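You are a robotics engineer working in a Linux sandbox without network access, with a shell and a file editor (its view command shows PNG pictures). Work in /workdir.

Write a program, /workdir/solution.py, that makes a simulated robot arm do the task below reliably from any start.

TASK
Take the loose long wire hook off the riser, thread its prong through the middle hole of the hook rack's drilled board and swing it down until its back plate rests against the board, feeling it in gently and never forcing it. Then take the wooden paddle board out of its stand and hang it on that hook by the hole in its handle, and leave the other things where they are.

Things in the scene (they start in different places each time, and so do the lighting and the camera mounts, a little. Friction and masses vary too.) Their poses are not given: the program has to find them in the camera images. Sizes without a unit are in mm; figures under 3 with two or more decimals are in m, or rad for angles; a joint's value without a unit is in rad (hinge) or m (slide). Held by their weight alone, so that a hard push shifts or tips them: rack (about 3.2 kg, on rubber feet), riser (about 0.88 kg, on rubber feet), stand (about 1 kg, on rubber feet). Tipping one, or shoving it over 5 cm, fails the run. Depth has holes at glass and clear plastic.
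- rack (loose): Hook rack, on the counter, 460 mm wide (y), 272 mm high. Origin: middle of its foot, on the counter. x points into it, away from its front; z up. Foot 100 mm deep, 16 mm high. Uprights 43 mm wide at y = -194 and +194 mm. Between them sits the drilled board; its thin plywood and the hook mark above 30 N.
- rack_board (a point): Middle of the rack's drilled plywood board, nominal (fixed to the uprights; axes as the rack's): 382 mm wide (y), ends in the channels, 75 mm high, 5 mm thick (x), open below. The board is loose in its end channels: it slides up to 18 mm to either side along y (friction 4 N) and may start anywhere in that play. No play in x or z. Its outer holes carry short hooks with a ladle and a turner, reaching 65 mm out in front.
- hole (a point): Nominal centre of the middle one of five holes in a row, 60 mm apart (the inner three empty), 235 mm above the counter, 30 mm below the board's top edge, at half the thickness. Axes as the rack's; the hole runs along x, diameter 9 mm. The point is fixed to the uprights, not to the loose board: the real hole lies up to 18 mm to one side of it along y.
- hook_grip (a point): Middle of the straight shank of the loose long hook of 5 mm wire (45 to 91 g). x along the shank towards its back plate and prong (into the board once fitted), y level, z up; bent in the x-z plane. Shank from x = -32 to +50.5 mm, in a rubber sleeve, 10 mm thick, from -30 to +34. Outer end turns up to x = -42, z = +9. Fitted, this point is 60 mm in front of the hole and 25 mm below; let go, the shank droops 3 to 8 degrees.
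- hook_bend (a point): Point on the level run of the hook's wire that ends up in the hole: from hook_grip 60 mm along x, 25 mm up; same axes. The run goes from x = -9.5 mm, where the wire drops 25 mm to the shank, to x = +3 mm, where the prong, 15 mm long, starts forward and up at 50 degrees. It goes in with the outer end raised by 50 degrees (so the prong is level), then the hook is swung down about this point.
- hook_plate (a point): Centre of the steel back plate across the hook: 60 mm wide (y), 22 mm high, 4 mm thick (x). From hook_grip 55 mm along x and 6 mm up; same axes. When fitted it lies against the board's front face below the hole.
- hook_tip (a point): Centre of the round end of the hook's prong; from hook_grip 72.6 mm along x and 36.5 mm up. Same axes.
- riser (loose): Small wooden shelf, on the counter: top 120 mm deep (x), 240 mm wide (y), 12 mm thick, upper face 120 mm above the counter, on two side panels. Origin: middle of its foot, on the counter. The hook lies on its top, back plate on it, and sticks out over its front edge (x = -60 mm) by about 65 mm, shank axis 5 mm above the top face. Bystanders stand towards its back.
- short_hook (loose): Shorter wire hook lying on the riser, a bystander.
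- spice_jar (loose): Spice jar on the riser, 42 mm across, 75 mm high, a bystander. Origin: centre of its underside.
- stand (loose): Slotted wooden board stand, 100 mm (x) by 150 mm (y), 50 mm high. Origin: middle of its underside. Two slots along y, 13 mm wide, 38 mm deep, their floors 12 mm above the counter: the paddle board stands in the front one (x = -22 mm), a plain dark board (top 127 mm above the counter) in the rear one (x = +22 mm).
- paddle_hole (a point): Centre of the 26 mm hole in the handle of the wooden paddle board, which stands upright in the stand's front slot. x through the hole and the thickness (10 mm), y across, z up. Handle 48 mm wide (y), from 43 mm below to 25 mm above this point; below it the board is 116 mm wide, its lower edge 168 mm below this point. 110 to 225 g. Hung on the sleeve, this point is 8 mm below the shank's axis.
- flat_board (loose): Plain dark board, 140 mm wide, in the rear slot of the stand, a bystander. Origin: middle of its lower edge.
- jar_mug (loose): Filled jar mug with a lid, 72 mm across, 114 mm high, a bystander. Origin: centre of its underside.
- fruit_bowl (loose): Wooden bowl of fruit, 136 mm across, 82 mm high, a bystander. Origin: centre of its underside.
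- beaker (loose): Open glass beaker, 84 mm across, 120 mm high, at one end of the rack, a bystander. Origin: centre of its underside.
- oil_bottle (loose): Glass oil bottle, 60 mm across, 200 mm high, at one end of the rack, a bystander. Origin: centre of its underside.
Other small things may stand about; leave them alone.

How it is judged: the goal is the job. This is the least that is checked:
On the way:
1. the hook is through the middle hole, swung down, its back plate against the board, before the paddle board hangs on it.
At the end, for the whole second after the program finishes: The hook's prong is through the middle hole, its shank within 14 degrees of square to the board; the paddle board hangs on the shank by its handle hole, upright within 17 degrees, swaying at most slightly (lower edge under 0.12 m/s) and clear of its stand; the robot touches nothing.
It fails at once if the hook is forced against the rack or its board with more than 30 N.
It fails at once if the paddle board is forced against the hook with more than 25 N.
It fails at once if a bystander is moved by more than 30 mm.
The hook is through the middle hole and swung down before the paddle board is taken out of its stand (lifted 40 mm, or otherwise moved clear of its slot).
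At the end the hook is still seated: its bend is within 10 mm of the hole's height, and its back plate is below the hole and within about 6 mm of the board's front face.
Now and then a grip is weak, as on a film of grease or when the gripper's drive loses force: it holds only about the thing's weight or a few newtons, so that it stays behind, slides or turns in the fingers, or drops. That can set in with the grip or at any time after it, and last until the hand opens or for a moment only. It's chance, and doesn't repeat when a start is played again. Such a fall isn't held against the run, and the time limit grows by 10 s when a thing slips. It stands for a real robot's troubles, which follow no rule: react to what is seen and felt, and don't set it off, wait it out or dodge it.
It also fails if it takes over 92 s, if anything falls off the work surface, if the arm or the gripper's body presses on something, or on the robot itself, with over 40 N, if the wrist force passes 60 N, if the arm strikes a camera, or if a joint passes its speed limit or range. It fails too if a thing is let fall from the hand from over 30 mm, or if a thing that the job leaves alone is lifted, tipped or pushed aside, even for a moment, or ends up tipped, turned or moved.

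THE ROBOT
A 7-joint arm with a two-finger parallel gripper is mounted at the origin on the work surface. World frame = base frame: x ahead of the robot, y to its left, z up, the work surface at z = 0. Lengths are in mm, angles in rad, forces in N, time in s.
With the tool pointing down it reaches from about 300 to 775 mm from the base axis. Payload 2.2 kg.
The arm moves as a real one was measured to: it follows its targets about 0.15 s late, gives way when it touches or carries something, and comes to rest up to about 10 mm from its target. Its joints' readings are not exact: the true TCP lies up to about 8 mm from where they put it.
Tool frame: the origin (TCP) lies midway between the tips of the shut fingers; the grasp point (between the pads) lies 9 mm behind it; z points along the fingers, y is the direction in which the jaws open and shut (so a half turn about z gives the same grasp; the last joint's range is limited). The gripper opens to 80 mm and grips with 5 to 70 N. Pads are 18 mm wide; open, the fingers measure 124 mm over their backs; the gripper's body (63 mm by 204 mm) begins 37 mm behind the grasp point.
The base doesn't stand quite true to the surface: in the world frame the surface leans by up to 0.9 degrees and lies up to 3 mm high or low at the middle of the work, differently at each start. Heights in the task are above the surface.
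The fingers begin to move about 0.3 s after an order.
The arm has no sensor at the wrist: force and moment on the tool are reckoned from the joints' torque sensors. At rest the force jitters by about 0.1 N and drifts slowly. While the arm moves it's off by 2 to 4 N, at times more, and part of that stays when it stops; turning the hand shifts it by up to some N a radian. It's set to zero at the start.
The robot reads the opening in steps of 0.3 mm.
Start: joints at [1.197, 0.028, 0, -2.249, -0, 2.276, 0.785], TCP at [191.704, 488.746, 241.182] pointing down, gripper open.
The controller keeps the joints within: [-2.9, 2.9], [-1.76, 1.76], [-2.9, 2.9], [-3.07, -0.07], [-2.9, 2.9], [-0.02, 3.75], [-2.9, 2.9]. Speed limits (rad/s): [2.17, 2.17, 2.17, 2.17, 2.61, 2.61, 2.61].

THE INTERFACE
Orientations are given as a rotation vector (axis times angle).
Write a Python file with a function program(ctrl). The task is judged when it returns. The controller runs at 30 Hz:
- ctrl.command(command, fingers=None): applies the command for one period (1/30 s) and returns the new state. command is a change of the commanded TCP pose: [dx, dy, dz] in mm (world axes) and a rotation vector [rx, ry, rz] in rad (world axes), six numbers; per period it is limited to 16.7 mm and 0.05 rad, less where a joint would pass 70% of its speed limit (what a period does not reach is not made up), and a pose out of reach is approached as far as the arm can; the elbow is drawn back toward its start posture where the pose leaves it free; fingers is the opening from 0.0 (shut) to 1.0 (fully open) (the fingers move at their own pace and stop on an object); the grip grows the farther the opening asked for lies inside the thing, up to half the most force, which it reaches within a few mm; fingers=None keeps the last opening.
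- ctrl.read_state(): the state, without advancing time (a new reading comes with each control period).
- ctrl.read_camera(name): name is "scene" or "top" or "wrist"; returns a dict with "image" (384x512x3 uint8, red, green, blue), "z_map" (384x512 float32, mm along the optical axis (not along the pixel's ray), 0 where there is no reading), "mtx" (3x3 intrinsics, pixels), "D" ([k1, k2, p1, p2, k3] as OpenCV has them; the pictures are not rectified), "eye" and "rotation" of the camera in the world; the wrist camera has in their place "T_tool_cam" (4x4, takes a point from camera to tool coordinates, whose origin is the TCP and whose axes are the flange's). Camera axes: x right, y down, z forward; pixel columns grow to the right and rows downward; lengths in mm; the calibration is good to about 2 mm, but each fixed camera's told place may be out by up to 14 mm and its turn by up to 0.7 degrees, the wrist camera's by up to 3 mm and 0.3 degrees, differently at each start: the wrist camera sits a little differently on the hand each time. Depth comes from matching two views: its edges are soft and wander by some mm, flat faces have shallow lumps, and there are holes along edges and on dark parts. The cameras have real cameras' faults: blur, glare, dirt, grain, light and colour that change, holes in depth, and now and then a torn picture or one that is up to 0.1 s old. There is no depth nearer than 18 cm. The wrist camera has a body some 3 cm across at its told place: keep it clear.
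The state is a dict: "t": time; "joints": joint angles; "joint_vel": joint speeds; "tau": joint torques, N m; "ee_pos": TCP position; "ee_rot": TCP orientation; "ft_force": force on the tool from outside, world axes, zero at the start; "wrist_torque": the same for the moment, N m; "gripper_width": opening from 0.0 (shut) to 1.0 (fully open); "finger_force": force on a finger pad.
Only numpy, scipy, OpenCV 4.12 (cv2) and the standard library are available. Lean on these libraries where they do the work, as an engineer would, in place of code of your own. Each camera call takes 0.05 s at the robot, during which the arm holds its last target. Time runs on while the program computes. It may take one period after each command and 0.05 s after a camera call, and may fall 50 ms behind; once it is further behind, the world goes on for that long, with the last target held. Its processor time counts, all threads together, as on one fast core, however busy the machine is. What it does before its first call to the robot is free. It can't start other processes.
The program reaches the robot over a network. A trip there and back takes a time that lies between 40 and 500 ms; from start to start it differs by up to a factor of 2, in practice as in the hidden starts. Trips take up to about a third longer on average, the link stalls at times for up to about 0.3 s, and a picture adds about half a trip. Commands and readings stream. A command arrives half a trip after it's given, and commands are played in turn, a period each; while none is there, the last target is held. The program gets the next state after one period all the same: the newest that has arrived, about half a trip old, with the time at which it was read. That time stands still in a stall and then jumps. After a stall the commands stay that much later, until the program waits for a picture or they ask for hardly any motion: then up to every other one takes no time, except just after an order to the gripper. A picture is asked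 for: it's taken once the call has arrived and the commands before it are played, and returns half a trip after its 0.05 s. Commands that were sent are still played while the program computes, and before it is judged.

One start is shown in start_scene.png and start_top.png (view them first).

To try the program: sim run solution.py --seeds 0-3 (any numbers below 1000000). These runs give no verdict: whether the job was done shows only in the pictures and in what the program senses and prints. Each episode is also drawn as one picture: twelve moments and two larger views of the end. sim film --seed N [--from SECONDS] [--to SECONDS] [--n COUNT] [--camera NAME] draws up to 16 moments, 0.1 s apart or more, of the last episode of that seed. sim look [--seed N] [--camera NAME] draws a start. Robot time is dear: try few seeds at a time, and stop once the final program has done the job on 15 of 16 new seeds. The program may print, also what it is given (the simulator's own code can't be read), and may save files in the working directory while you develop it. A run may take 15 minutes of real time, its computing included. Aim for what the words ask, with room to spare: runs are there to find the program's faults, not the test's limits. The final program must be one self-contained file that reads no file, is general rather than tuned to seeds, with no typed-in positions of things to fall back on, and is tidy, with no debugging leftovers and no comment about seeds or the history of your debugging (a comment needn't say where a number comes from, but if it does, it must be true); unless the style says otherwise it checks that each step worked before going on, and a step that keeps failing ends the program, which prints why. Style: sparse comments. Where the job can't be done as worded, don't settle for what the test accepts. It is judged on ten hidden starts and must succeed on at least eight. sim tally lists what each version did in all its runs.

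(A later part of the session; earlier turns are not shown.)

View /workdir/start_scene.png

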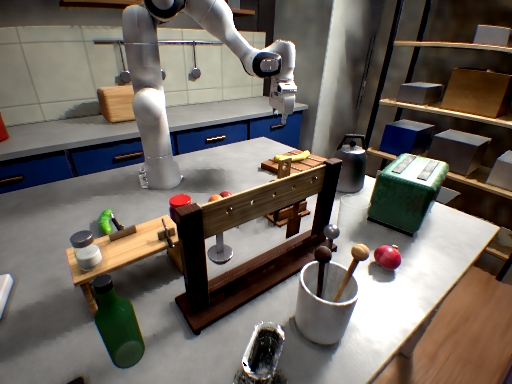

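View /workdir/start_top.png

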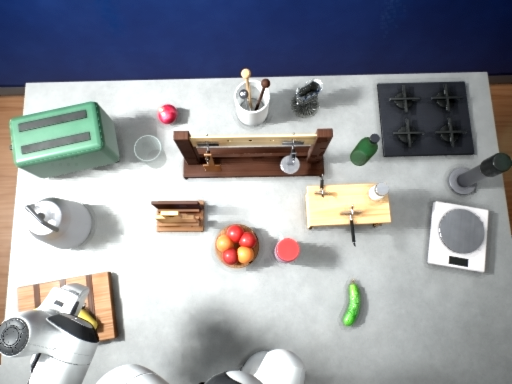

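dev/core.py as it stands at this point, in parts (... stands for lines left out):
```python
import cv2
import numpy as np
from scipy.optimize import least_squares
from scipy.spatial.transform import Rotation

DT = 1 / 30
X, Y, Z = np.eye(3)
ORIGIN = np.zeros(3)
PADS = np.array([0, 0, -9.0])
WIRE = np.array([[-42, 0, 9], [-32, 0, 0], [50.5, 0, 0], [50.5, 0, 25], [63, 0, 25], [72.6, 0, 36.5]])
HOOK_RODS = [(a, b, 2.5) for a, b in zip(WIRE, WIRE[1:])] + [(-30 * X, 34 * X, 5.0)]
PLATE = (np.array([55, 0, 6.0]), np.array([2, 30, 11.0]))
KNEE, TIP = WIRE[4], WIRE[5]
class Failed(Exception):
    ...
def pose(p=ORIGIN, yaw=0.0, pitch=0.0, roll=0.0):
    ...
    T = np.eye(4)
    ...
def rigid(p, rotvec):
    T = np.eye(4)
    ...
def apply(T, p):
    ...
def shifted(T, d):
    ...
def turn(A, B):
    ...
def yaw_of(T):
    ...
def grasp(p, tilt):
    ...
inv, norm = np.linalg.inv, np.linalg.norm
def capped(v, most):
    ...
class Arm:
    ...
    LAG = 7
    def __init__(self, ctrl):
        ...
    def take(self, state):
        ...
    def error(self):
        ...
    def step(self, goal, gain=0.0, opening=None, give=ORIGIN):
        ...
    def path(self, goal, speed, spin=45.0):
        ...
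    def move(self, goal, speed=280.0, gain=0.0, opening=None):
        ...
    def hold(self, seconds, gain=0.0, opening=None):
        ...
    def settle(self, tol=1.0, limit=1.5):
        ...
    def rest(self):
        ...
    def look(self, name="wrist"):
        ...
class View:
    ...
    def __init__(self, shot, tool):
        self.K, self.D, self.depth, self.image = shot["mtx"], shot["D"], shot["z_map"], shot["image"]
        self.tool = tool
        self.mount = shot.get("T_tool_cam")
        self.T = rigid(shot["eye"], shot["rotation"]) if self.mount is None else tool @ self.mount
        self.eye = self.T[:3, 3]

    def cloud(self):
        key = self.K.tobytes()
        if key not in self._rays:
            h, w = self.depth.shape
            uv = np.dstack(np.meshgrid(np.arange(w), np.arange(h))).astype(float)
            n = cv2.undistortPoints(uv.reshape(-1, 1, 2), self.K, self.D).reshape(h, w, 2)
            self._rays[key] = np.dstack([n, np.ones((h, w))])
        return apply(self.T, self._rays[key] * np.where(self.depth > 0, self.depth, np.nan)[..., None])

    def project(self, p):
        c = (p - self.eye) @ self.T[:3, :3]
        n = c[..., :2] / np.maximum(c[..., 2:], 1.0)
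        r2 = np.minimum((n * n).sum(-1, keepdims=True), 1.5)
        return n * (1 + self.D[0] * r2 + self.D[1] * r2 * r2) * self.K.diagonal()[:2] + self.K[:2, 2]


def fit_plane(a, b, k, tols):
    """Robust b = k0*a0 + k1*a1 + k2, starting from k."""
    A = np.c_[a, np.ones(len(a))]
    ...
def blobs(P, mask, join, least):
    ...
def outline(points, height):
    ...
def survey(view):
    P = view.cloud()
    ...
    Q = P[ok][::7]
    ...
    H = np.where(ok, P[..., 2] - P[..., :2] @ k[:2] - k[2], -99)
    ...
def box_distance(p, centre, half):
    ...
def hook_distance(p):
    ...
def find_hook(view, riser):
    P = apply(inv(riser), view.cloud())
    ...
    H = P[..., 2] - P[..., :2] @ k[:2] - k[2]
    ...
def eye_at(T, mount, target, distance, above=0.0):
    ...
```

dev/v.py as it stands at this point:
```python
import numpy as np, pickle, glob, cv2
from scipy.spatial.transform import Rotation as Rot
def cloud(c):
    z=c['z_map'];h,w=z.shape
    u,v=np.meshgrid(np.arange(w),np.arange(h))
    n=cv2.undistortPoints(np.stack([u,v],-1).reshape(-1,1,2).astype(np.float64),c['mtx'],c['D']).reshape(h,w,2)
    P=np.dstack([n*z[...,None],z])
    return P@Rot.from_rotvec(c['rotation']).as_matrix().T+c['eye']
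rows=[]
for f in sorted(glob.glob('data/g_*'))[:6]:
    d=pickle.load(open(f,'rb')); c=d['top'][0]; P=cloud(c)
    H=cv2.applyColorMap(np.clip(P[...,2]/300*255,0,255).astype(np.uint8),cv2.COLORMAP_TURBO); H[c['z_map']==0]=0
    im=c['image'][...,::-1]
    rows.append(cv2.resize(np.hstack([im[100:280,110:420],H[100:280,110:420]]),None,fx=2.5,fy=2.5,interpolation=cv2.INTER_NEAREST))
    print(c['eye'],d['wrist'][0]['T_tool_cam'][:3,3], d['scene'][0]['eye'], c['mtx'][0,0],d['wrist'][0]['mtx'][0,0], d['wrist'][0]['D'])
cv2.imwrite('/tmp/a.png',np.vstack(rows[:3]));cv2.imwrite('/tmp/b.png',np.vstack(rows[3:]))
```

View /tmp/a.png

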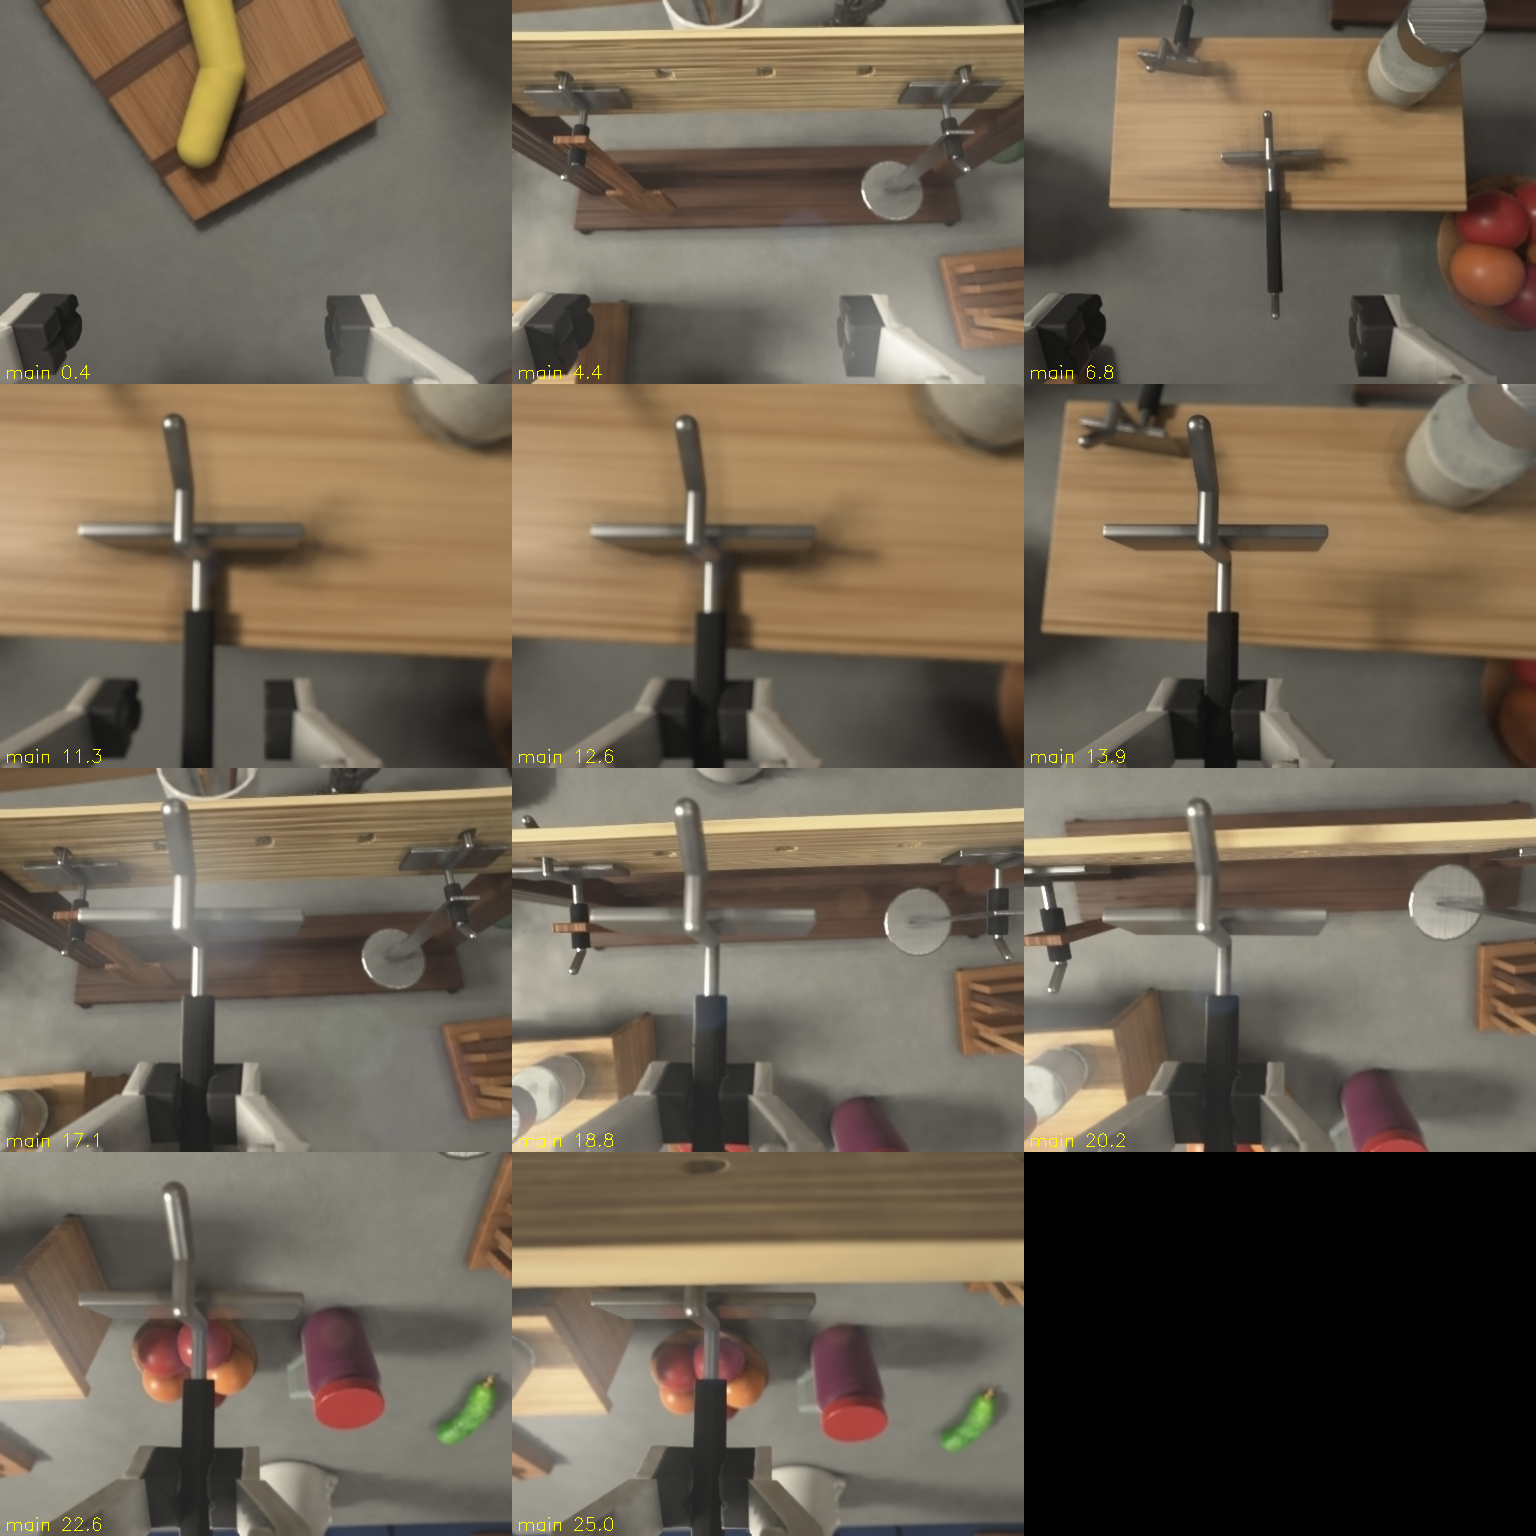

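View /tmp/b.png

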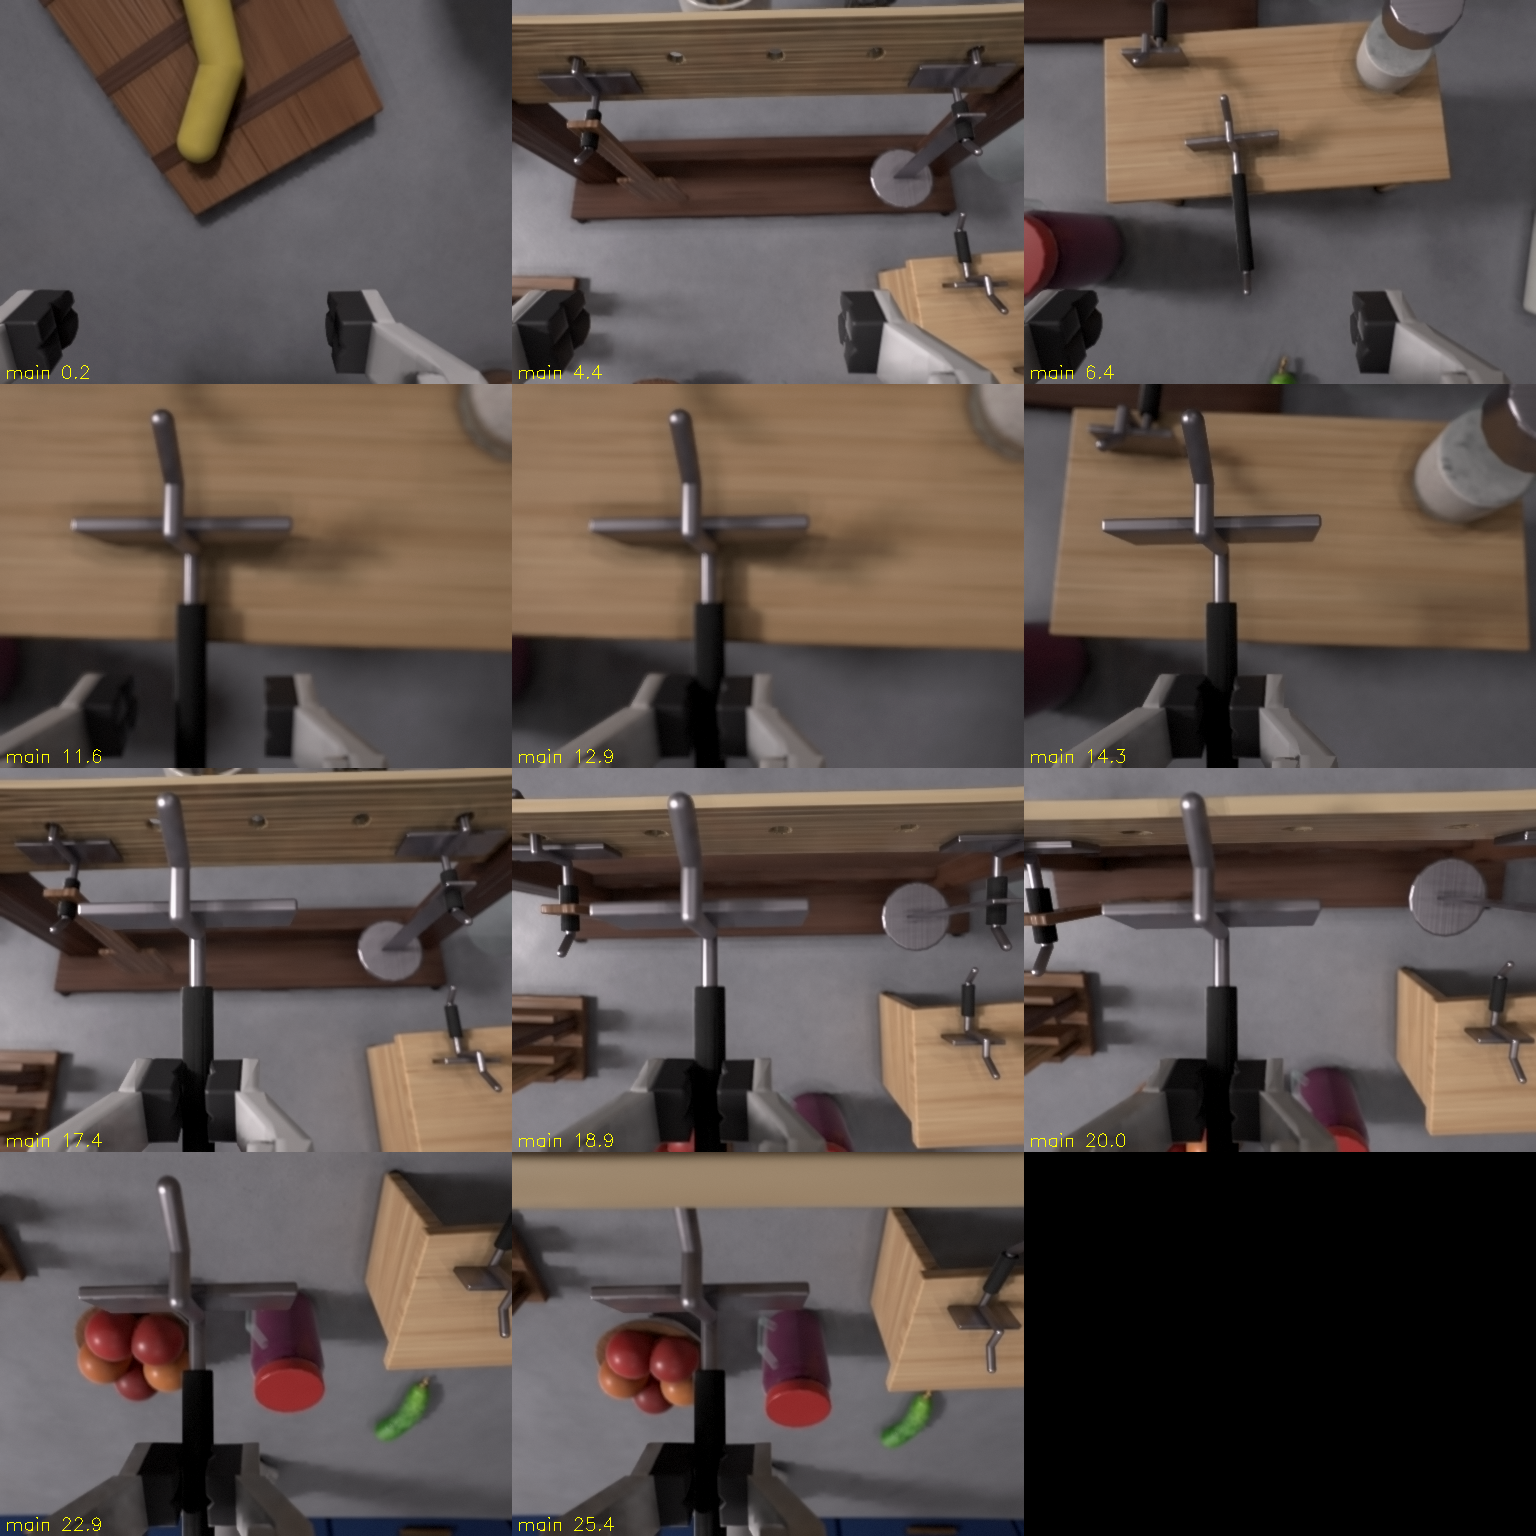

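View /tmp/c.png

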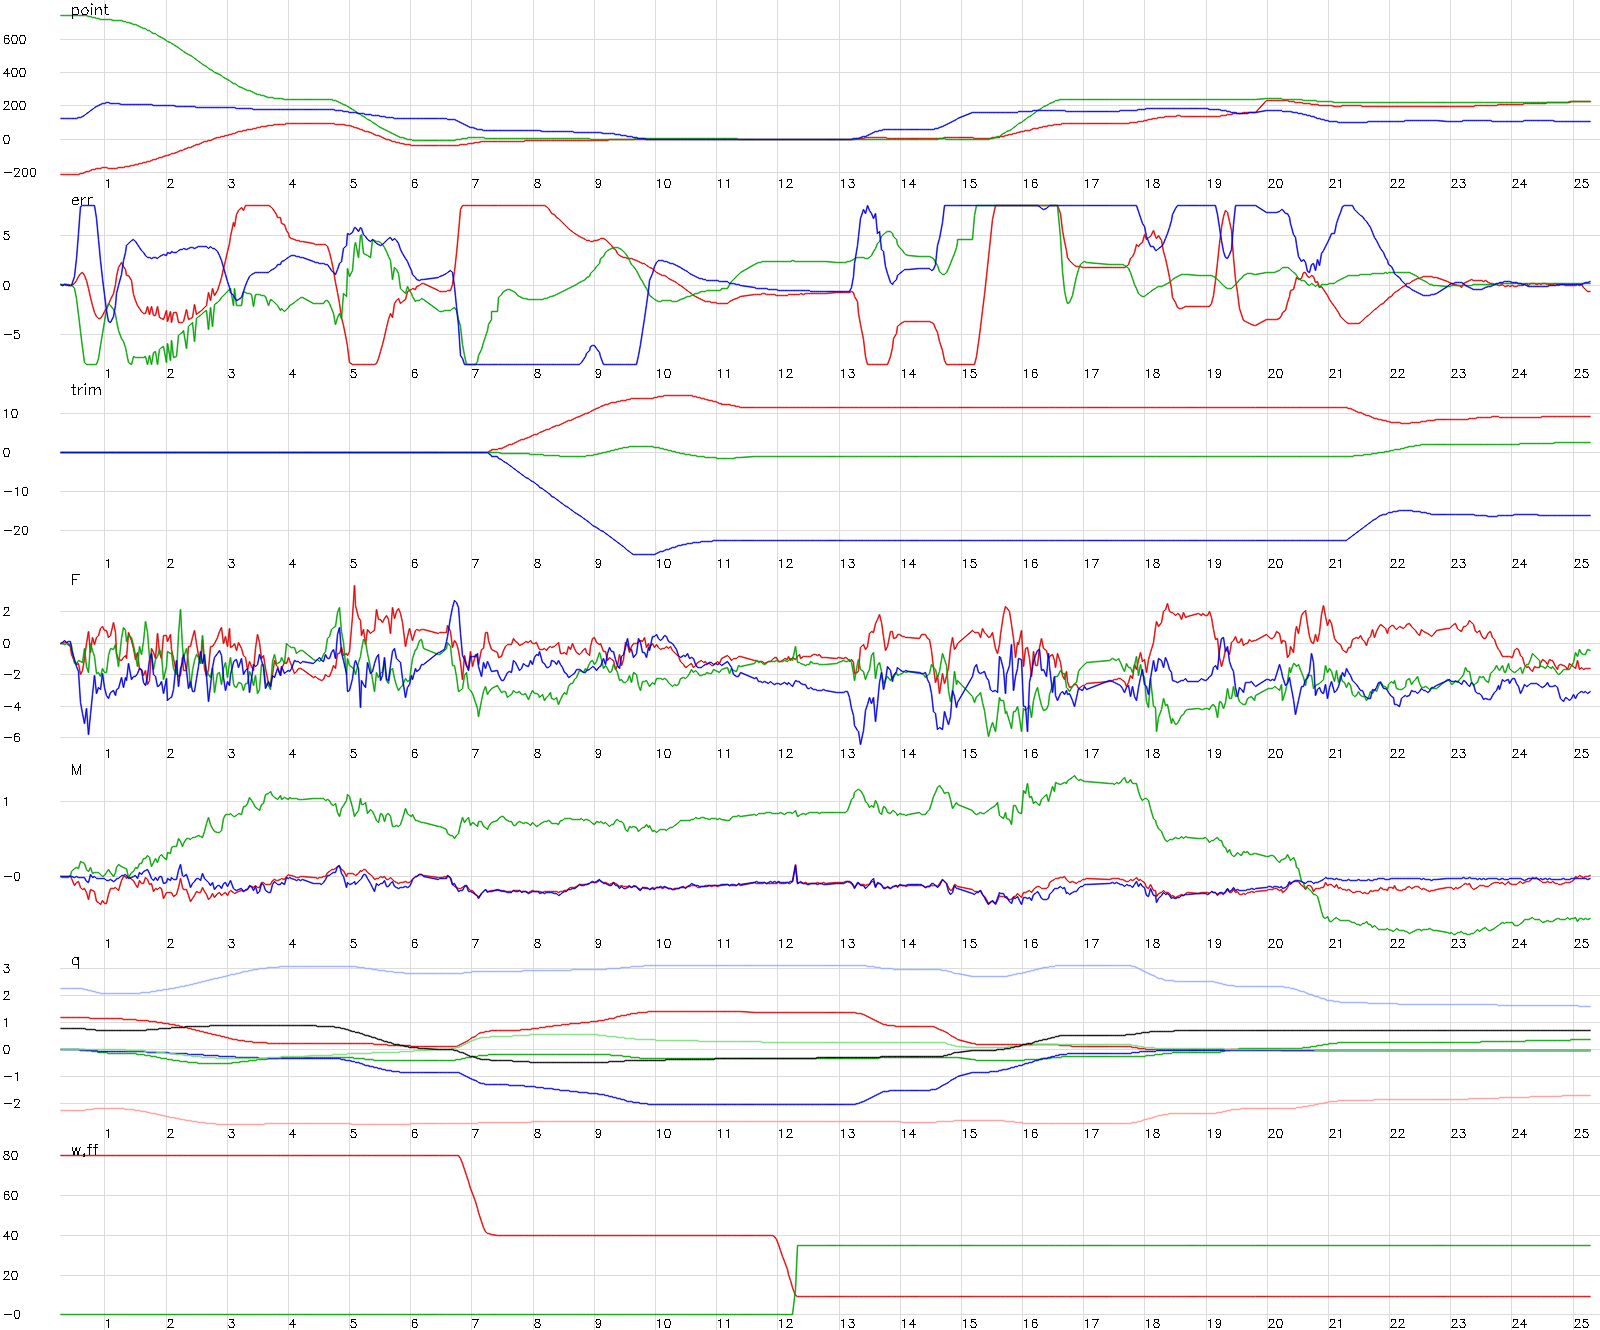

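```bash
cd /workdir; python3 - <<'E'
s=open('dev/core.py').read()
s=s.replace("from scipy.optimize import least_squares","from scipy.ndimage import map_coordinates\nfrom scipy.optimize import differential_evolution, least_squares")
s=s.replace("""        self.eye = self.T[:3, 3]
""","""        self.eye = self.T[:3, 3]
        self._tensor = None

    def tensor(self):
        \"\"\"Products of the colour gradients (xx, xy, yy), evened out for brightness.\"\"\"
        if self._tensor is None:
            im = cv2.GaussianBlur(np.log(self.image.astype(np.float32) + 30), (0, 0), 0.9)
            gx, gy = (cv2.Sobel(im, -1, dx, 1 - dx, scale=1 / 8) for dx in (1, 0))
            mix = np.eye(3, dtype=np.float32) * 2 - 1 / 3
            gx, gy = cv2.transform(gx, mix), cv2.transform(gy, mix)
            mean = np.full((1, 3), 1 / 3, np.float32)
            self._tensor = cv2.merge([cv2.transform(g, mean) for g in (gx * gx, gx * gy, gy * gy)])
        return self._tensor

    def contrast(self, uv, n):
        \"\"\"Gradient across edges with normals n, and the whole gradient, at the pixels uv.\"\"\"
        S = cv2.remap(self.tensor(), uv.astype(np.float32), None, cv2.INTER_LINEAR)
        across = S[..., 0] * n[..., 0] ** 2 + 2 * S[..., 1] * n[..., 0] * n[..., 1] + S[..., 2] * n[..., 1] ** 2
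        return np.sqrt(np.abs(across)), np.sqrt(S[..., 0] + S[..., 2])
""")
s=s.replace("from scipy.ndimage import map_coordinates\n","")
open('dev/core.py','w').write(s)
E
cat > dev/fit.py <<'E'


def line(a, b, n):
    a, b = np.asarray(a, float), np.asarray(b, float)
    return a + (np.arange(n)[:, None] + 0.5) / n * (b - a), np.tile((b - a) / norm(b - a), (n, 1))


def arc(centre, u, v, radius, n, span=np.pi):
    a = ((np.arange(n)[:, None] + 0.5) * 2 / n - 1) * span
    return centre + radius * (np.cos(a) * u + np.sin(a) * v), np.cos(a) * v - np.sin(a) * u


def box_edges(centre, half, counts):
    out = []
    for axis, n in enumerate(counts):
        for signs in ((1, 1), (1, -1), (-1, 1), (-1, -1)):
            mid, reach = centre + np.insert(signs, axis, 0) * half, np.eye(3)[axis] * (half[axis] - 0.6)
            out.append(line(mid - reach, mid + reach, n))
    return out


def unit(v):
    return v / norm(v, axis=-1, keepdims=True)


def visible(parts, eye, distance, reach=45):
    p, t = (np.vstack(x) for x in zip(*parts))
    ray = p + np.geomspace(1.5, reach, 14)[:, None, None] * unit(eye - p)
    seen = (distance(ray).min(0) > -0.15) & (distance(p) > -0.15)
    return p[seen], t[seen]


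def hook_edges(eye):
    parts = box_edges(*PLATE, (5, 14, 6))
    for (a, b, r), n in zip(HOOK_RODS, (4, 28, 5, 6, 10, 20)):
        p, t = line(a, b, n)
        side = r * unit(np.cross(t, eye - p))
        parts += [(p + side, t), (p - side, t)]
    for end, before in ((TIP, KNEE), (WIRE[0], WIRE[1])):
        side = unit(np.cross(end - before, eye - end))
        parts.append(arc(end, unit(np.cross(eye - end, side)), side, 2.5, 9, 1.4))
    parts += [arc(x * X, unit((eye - x * X) * [0, 1, 1]), unit(np.cross(X, eye)), 5, 8, 1.0) for x in (-30, 34)]
    return visible(parts, eye, hook_distance)


def board_edges(eye):
    face = 2.5 * np.sign(eye[0])
    parts = [arc(np.array([face, y, 0]), Y, Z, 4.5, 20) for y in (-60, 0, 60)]
    parts += [line([x, -85, z], [x, 85, z], 24) for x, z in ((face, 30), (-face, 30), (face, -45))]
    return tuple(np.vstack(x) for x in zip(*parts))


def nudge(v):
    return rigid(v[:3], np.radians(v[3:]))


def edge_points(view, T, edges, hidden):
    p, t = edges(apply(inv(T), view.eye))
    w = apply(T, p)
    uv = view.project(w)
    keep = ((uv > 3) & (uv < np.array(view.depth.shape[::-1]) - 4)).all(1)
    if hidden:
        keep &= ~hidden(w)
    along = unit(view.project(apply(T, p + 0.1 * t)) - uv + 1e-9)
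    return p[keep], uv[keep], (along[:, ::-1] * [1, -1])[keep]


def match(view, uv, n):
    across, whole = view.contrast(uv, n)
    return (across / (whole + 0.015)) ** 2


def search(view, T, edges, spread, hidden=None, rounds=22):
    """Best match of a model's edges within +-spread (mm and degrees, own axes) of T."""
    p, _, n = edge_points(view, T, edges, hidden)
    spread = np.array(spread, float)

    def cost(u):
        v = u.T * spread
        R = T[:3, :3] @ Rotation.from_rotvec(v[:, 3:], degrees=True).as_matrix()
        w = p @ R.transpose(0, 2, 1) + apply(T, v[:, :3])[:, None]
        return 0.01 * (u * u).sum(0) - match(view, view.project(w), n).mean(1)

    best = differential_evolution(cost, [(-1, 1)] * 6, maxiter=rounds, popsize=16, mutation=(0.3, 0.8), tol=0, seed=0,
                                  x0=np.zeros(6), polish=False, vectorized=True, updating="deferred")
    return T @ nudge(best.x * spread)


def refine(view, T, edges, prior, sigma, hidden=None, windows=(2.5, 2, 1.5, 1.5)):
    """Pulls the model's edges onto the picture's, held towards the prior. Returns the pose and how well it matches."""
    for window in windows:
        p, uv, n = edge_points(view, T, edges, hidden)
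        if len(p) < 20:
            return T, 0.0
        s = np.linspace(-2.5, 2.5, 41) * window
        g = view.contrast(uv[:, None] + s[:, None] * n[:, None], n[:, None])[0]
        peak = np.pad((g[:, 1:-1] >= g[:, :-2]) & (g[:, 1:-1] > g[:, 2:]), ((0, 0), (1, 1)))
        strength = peak * g / (g + 0.03) * np.exp(-0.5 * (s / window) ** 2)
        d, w = s[strength.argmax(1)], strength.max(1)
        J = np.stack([((view.project(apply(T @ nudge(e), p)) - uv) * n).sum(1) for e in 0.1 * np.eye(6)], 1) * 10
        back = inv(T) @ prior
        pull, stiff = np.r_[back[:3, 3], np.degrees(turn(np.eye(4), back))], 6 / np.square(sigma)
        v = np.zeros(6)
        for _ in range(4):
            W = w / (1 + ((d - J @ v) / (0.5 * window)) ** 2)
            v = np.linalg.solve(J.T * W @ J + np.diag(stiff), J.T @ (W * d) + stiff * pull)
        T = T @ nudge(v)
    _, uv, n = edge_points(view, T, edges, hidden)
    return T, float(match(view, uv[None], n).mean()) if len(uv) >= 20 else 0.0


def behind_fingers(view, width):
    def hidden(p):
        ray = apply(inv(view.tool), p + np.linspace(0, 0.9, 30)[:, None, None] * (view.eye - p))
        return ((np.abs(ray[..., 0]) < 13) & (ray[..., 2] < 3) & (np.abs(np.abs(ray[..., 1]) - width / 2 - 11) < 14)).any(0)
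    return hidden


def find_board(view, rack):
    """Pose of the middle hole: the board's plane from depth, then the row of holes in the picture."""
    P = apply(inv(rack), view.cloud()[::2, ::2])
    face = P[(np.abs(P[..., 0]) < 35) & (np.abs(P[..., 1]) < 150) & (P[..., 2] > -15) & (P[..., 2] < 18)]
    k = fit_plane(face[:, 1:], face[:, 0], np.array([0, 0, np.median(face[:, 0])]), (12, 5, 2, 1.5))
    T = rack @ pose((k[2] + 2.5) * X, -np.degrees(k[0]))
    P = apply(inv(T), view.cloud())
    on = P[(np.abs(P[..., 0] + 2.5) < 2.5) & (np.abs(P[..., 1]) < 65) & (np.abs(P[..., 2]) < 80)]
    T = T @ pose((np.percentile(on[:, 2], 0.7) + 44.5) * Z)
    grid = np.dstack([np.full((61, 401), -2.5), *np.meshgrid(np.linspace(-100, 100, 401), np.linspace(-15, 15, 61))])
    flat = cv2.remap(np.log(view.image.astype(np.float32) + 30), view.project(apply(T, grid)).astype(np.float32),
                     None, cv2.INTER_LINEAR, borderMode=cv2.BORDER_REPLICATE)
    odd = np.sqrt(norm(flat - cv2.blur(flat, (61, 1)), axis=2))
    disc = cv2.getStructuringElement(cv2.MORPH_ELLIPSE, (19, 19)).astype(np.float32)
    spot = cv2.filter2D(odd, -1, disc / disc.sum()) - cv2.blur(odd, (41, 19))
    row = sum(spot[20:41, c - 56:c + 57] for c in (80, 200, 320))
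    r, c = np.unravel_index(row.argmax(), row.shape)
    T0 = T @ pose((c - 56) / 2 * Y)
    T1 = search(view, T0, board_edges, (1.5, 2, 3, 1.2, 0.5, 0.5))
    T2, q = refine(view, T1, board_edges, T0, (1.5, 3, 3, 1, 0.7, 0.4))
    print('  board',np.round([np.degrees(k[1]),(r-10)/2,(c-56)/2,row.max(),q],2),rel(T0,T1),rel(T0,T2))
    return T2

def rel(A,B):
    d=inv(A)@B; return np.round(np.r_[d[:3,3],np.degrees(turn(np.eye(4),d))],2)
E
cat > dev/tf.py <<'E'
exec(open('dev/core.py').read()+open('dev/fit.py').read())
import pickle,glob,time
np.set_printoptions(precision=2,suppress=True,linewidth=170)
def V(c): return View(c,rigid(c['s']['ee_pos'],c['s']['ee_rot']))
def draw(v,T,edges,hid=None,box=(0,0,512,384),k=2):
    im=cv2.resize(v.image[...,::-1],None,fx=k,fy=k,interpolation=cv2.INTER_CUBIC)
    for u in edge_points(v,T,edges,hid)[1]: cv2.circle(im,tuple(np.round(((u+.5)*k-.5)*8).astype(int)),8,(0,255,0),-1,cv2.LINE_AA,3)
    return im[box[1]*k:box[3]*k,box[0]*k:box[2]*k]
if __name__=='__main__':
  rows=[];bs=[]
  for f in sorted(glob.glob('data/r_*'))[:3]:
    d=pickle.load(open(f,'rb')); F=d['frames']; held=d['notes'][0][1]; rack=survey(V(F[0]))[0]; print(f)
    ims=[]
    for i in (5,6,7,8,9,10):
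        v=V(F[i]); t=time.time(); hid=behind_fingers(v,9); T0=v.tool@held
        T1=search(v,T0,hook_edges,(4,4,3,3,4,1.5),hid); T2,q=refine(v,T1,hook_edges,T0,(3,4,2,3,2,1.5),hid)
        print(i,rel(T0,T1),rel(T0,T2),round(q,2),'tip',apply(inv(T0)@T2,TIP)-TIP,round(time.time()-t,2))
        if i in(6,7,10): ims.append(draw(v,T2,hook_edges,hid,(50,0,330,320)))
    rows.append(np.hstack(ims))
    ref=None
    for i in (2,7):
        v=V(F[i]); t=time.time(); B=find_board(v,rack); ref=B if ref is None else ref; print('  ',rel(rack,B),rel(ref,B),round(time.time()-t,2)); bs.append(draw(v,B,board_edges,None,(60,0,460,130),2))
  cv2.imwrite('/tmp/a.png',np.vstack(rows));cv2.imwrite('/tmp/b.png',np.vstack([np.hstack(bs[i:i+2]) for i in(0,2,4)]))
E
OMP_NUM_THREADS=1 python3 dev/tf.py
```

View /tmp/a.png

View /tmp/b.png

```text
data/r_217954131.pkl
5 [ 1.69 -1.92 -1.63 -0.78 -0.48  0.6 ] [ 1.29 -1.02 -0.76 -1.43  0.75 -0.3 ] 0.56 tip [ 1.76 -0.5  -1.72] 0.19
6 [ 2.09 -1.87 -2.92 -0.53 -0.97  0.74] [ 2.01 -1.4  -1.83 -1.06  0.13  0.28] 0.67 tip [ 2.09 -0.37 -2.01] 0.14
7 [ 1.55 -2.01 -0.92 -0.91  0.4   0.72] [ 1.52 -1.4  -0.75 -1.46  0.48 -0.14] 0.6 tip [ 1.82 -0.65 -1.37] 0.15
8 [ 1.75 -2.22 -1.57 -0.85 -0.12  0.92] [ 1.56 -1.45 -1.16 -0.86  0.37  0.09] 0.6 tip [ 1.8  -0.79 -1.63] 0.19
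9 [ 2.07 -2.1  -2.7  -0.63 -0.78  0.94] [ 2.21 -1.55 -2.26 -0.47 -0.03  0.59] 0.62 tip [ 2.18 -0.5  -2.22] 0.15
10 [ 1.96 -1.88 -2.44 -0.42 -0.25  0.82] [ 1.6  -1.38 -1.26 -0.84  0.05  0.2 ] 0.59 tip [ 1.63 -0.59 -1.34] 0.14
  board [-0.4  -1.5  -2.    0.46  0.7 ] [ 0.17 -0.11 -2.47 -0.53 -0.41  0.17] [ 0.56 -0.33 -2.89 -0.43 -0.78  0.1 ]
   [-4.16 -2.32  5.55 -0.42 -0.78  0.96] [-0.  0.  0.  0.  0.  0.] 0.37
  board [-0.54 -1.   -1.    0.43  0.64] [ 0.5  -0.22 -2.55 -0.36 -0.46  0.04] [ 0.56 -0.35 -2.61 -0.49 -0.71  0.06]
   [-3.82 -1.34  5.94 -0.49 -0.71  1.03] [ 0.36  0.98  0.39 -0.07  0.07  0.06] 0.19
data/r_217955838.pkl
5 [-0.07  1.24 -0.85 -0.31  0.39  0.03] [-0.3   1.71 -0.19 -0.78  0.85 -0.53] 0.55 tip [ 0.23  1.52 -1.27] 0.15
6 [ 0.25  1.27 -1.92 -0.05 -1.09 -0.14] [ 0.11  1.67 -1.02 -0.75 -0.6  -0.7 ] 0.69 tip [-0.28  1.27 -0.26] 0.18
7 [ 0.12  1.15 -1.13  0.12 -0.19  0.18] [ 0.18  1.26 -0.54  0.02  0.36 -0.05] 0.44 tip [ 0.41  1.19 -0.99] 0.17
8 [ 0.08  1.28 -0.53 -0.03 -0.59 -0.12] [ 0.1   1.29 -0.42  0.22  0.05  0.09] 0.57 tip [ 0.13  1.26 -0.48] 0.17
9 [ 0.3   0.84 -1.26 -0.53 -0.33  0.3 ] [ 0.35  1.38 -0.97  0.22 -0.44  0.01] 0.57 tip [ 0.07  1.25 -0.41] 0.15
10 [ 0.25  1.14 -1.38 -0.1  -0.83  0.04] [ 0.22  1.3  -0.7  -0.17 -0.18 -0.1 ] 0.56 tip [ 0.11  1.28 -0.48] 0.15
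  board [-0.45 -2.5  -2.    0.4   0.65] [ 0.01  1.87 -1.5  -0.26 -0.32  0.1 ] [-0.16  2.05 -1.57 -0.45 -0.46  0.11]
   [-13.86   0.05   3.5   -0.44  -0.46   1.65] [ 0. -0.  0. -0. -0.  0.] 0.14
  board [-0.23 -0.5   0.    0.25  0.56] [ 0.   -0.09 -1.3  -0.29 -0.21  0.11] [-0.35  0.19 -1.29 -0.41 -0.36  0.07]
   [-13.95   0.18   3.53  -0.41  -0.36   1.6 ] [-0.09  0.14  0.03  0.04  0.1  -0.04] 0.16
data/r_217956939.pkl
5 [ 0.56  1.11 -1.14 -0.76  0.74  0.13] [ 0.56  1.51 -1.09 -0.81  1.29 -0.13] 0.56 tip [ 1.37  1.84 -2.74] 0.12
6 [ 0.79  0.95 -1.96 -0.98  0.69  0.24] [ 1.16  1.04 -1.88 -0.79  1.16  0.33] 0.68 tip [ 1.88  1.96 -3.36] 0.13
7 [ 0.71  0.9  -1.92 -0.8   1.15  0.44] [ 0.76  1.15 -1.52 -0.8   1.35  0.16] 0.64 tip [ 1.6   1.86 -3.24] 0.13
8 [ 0.79  0.64 -1.06 -1.08  1.15  0.45] [ 0.77  0.83 -0.62 -0.53  0.82  0.39] 0.6 tip [ 1.29  1.65 -1.67] 0.13
9 [ 0.81  0.73 -1.05 -1.28  1.42  0.28] [ 1.06  1.08 -1.21 -0.54  1.16  0.17] 0.62 tip [ 1.78  1.63 -2.69] 0.13
10 [ 0.73  0.97 -1.42 -0.87  0.99  0.1 ] [ 0.49  1.32 -0.86 -1.69  0.72 -0.68] 0.63 tip [ 0.95  1.52 -1.78] 0.12
  board [ 0.72 -0.5   6.    0.5   0.7 ] [ 0.25 -0.37 -1.11 -0.98  0.1   0.24] [ 0.06 -0.36 -1.05 -0.93  0.21  0.19]
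   [ 7.54  5.64  6.83 -0.93  0.2   1.56] [-0.  0.  0. -0. -0.  0.] 0.15
  board [ 0.71 -0.5   7.5   0.52  0.68] [ 0.34 -0.12 -1.96 -1.02 -0.15  0.21] [ 0.2  -0.18 -2.19 -0.87 -0.16  0.15]
   [ 7.43  7.32  5.31 -0.87 -0.17  1.62] [-0.07  1.7  -1.5   0.06 -0.37  0.06] 0.17
```

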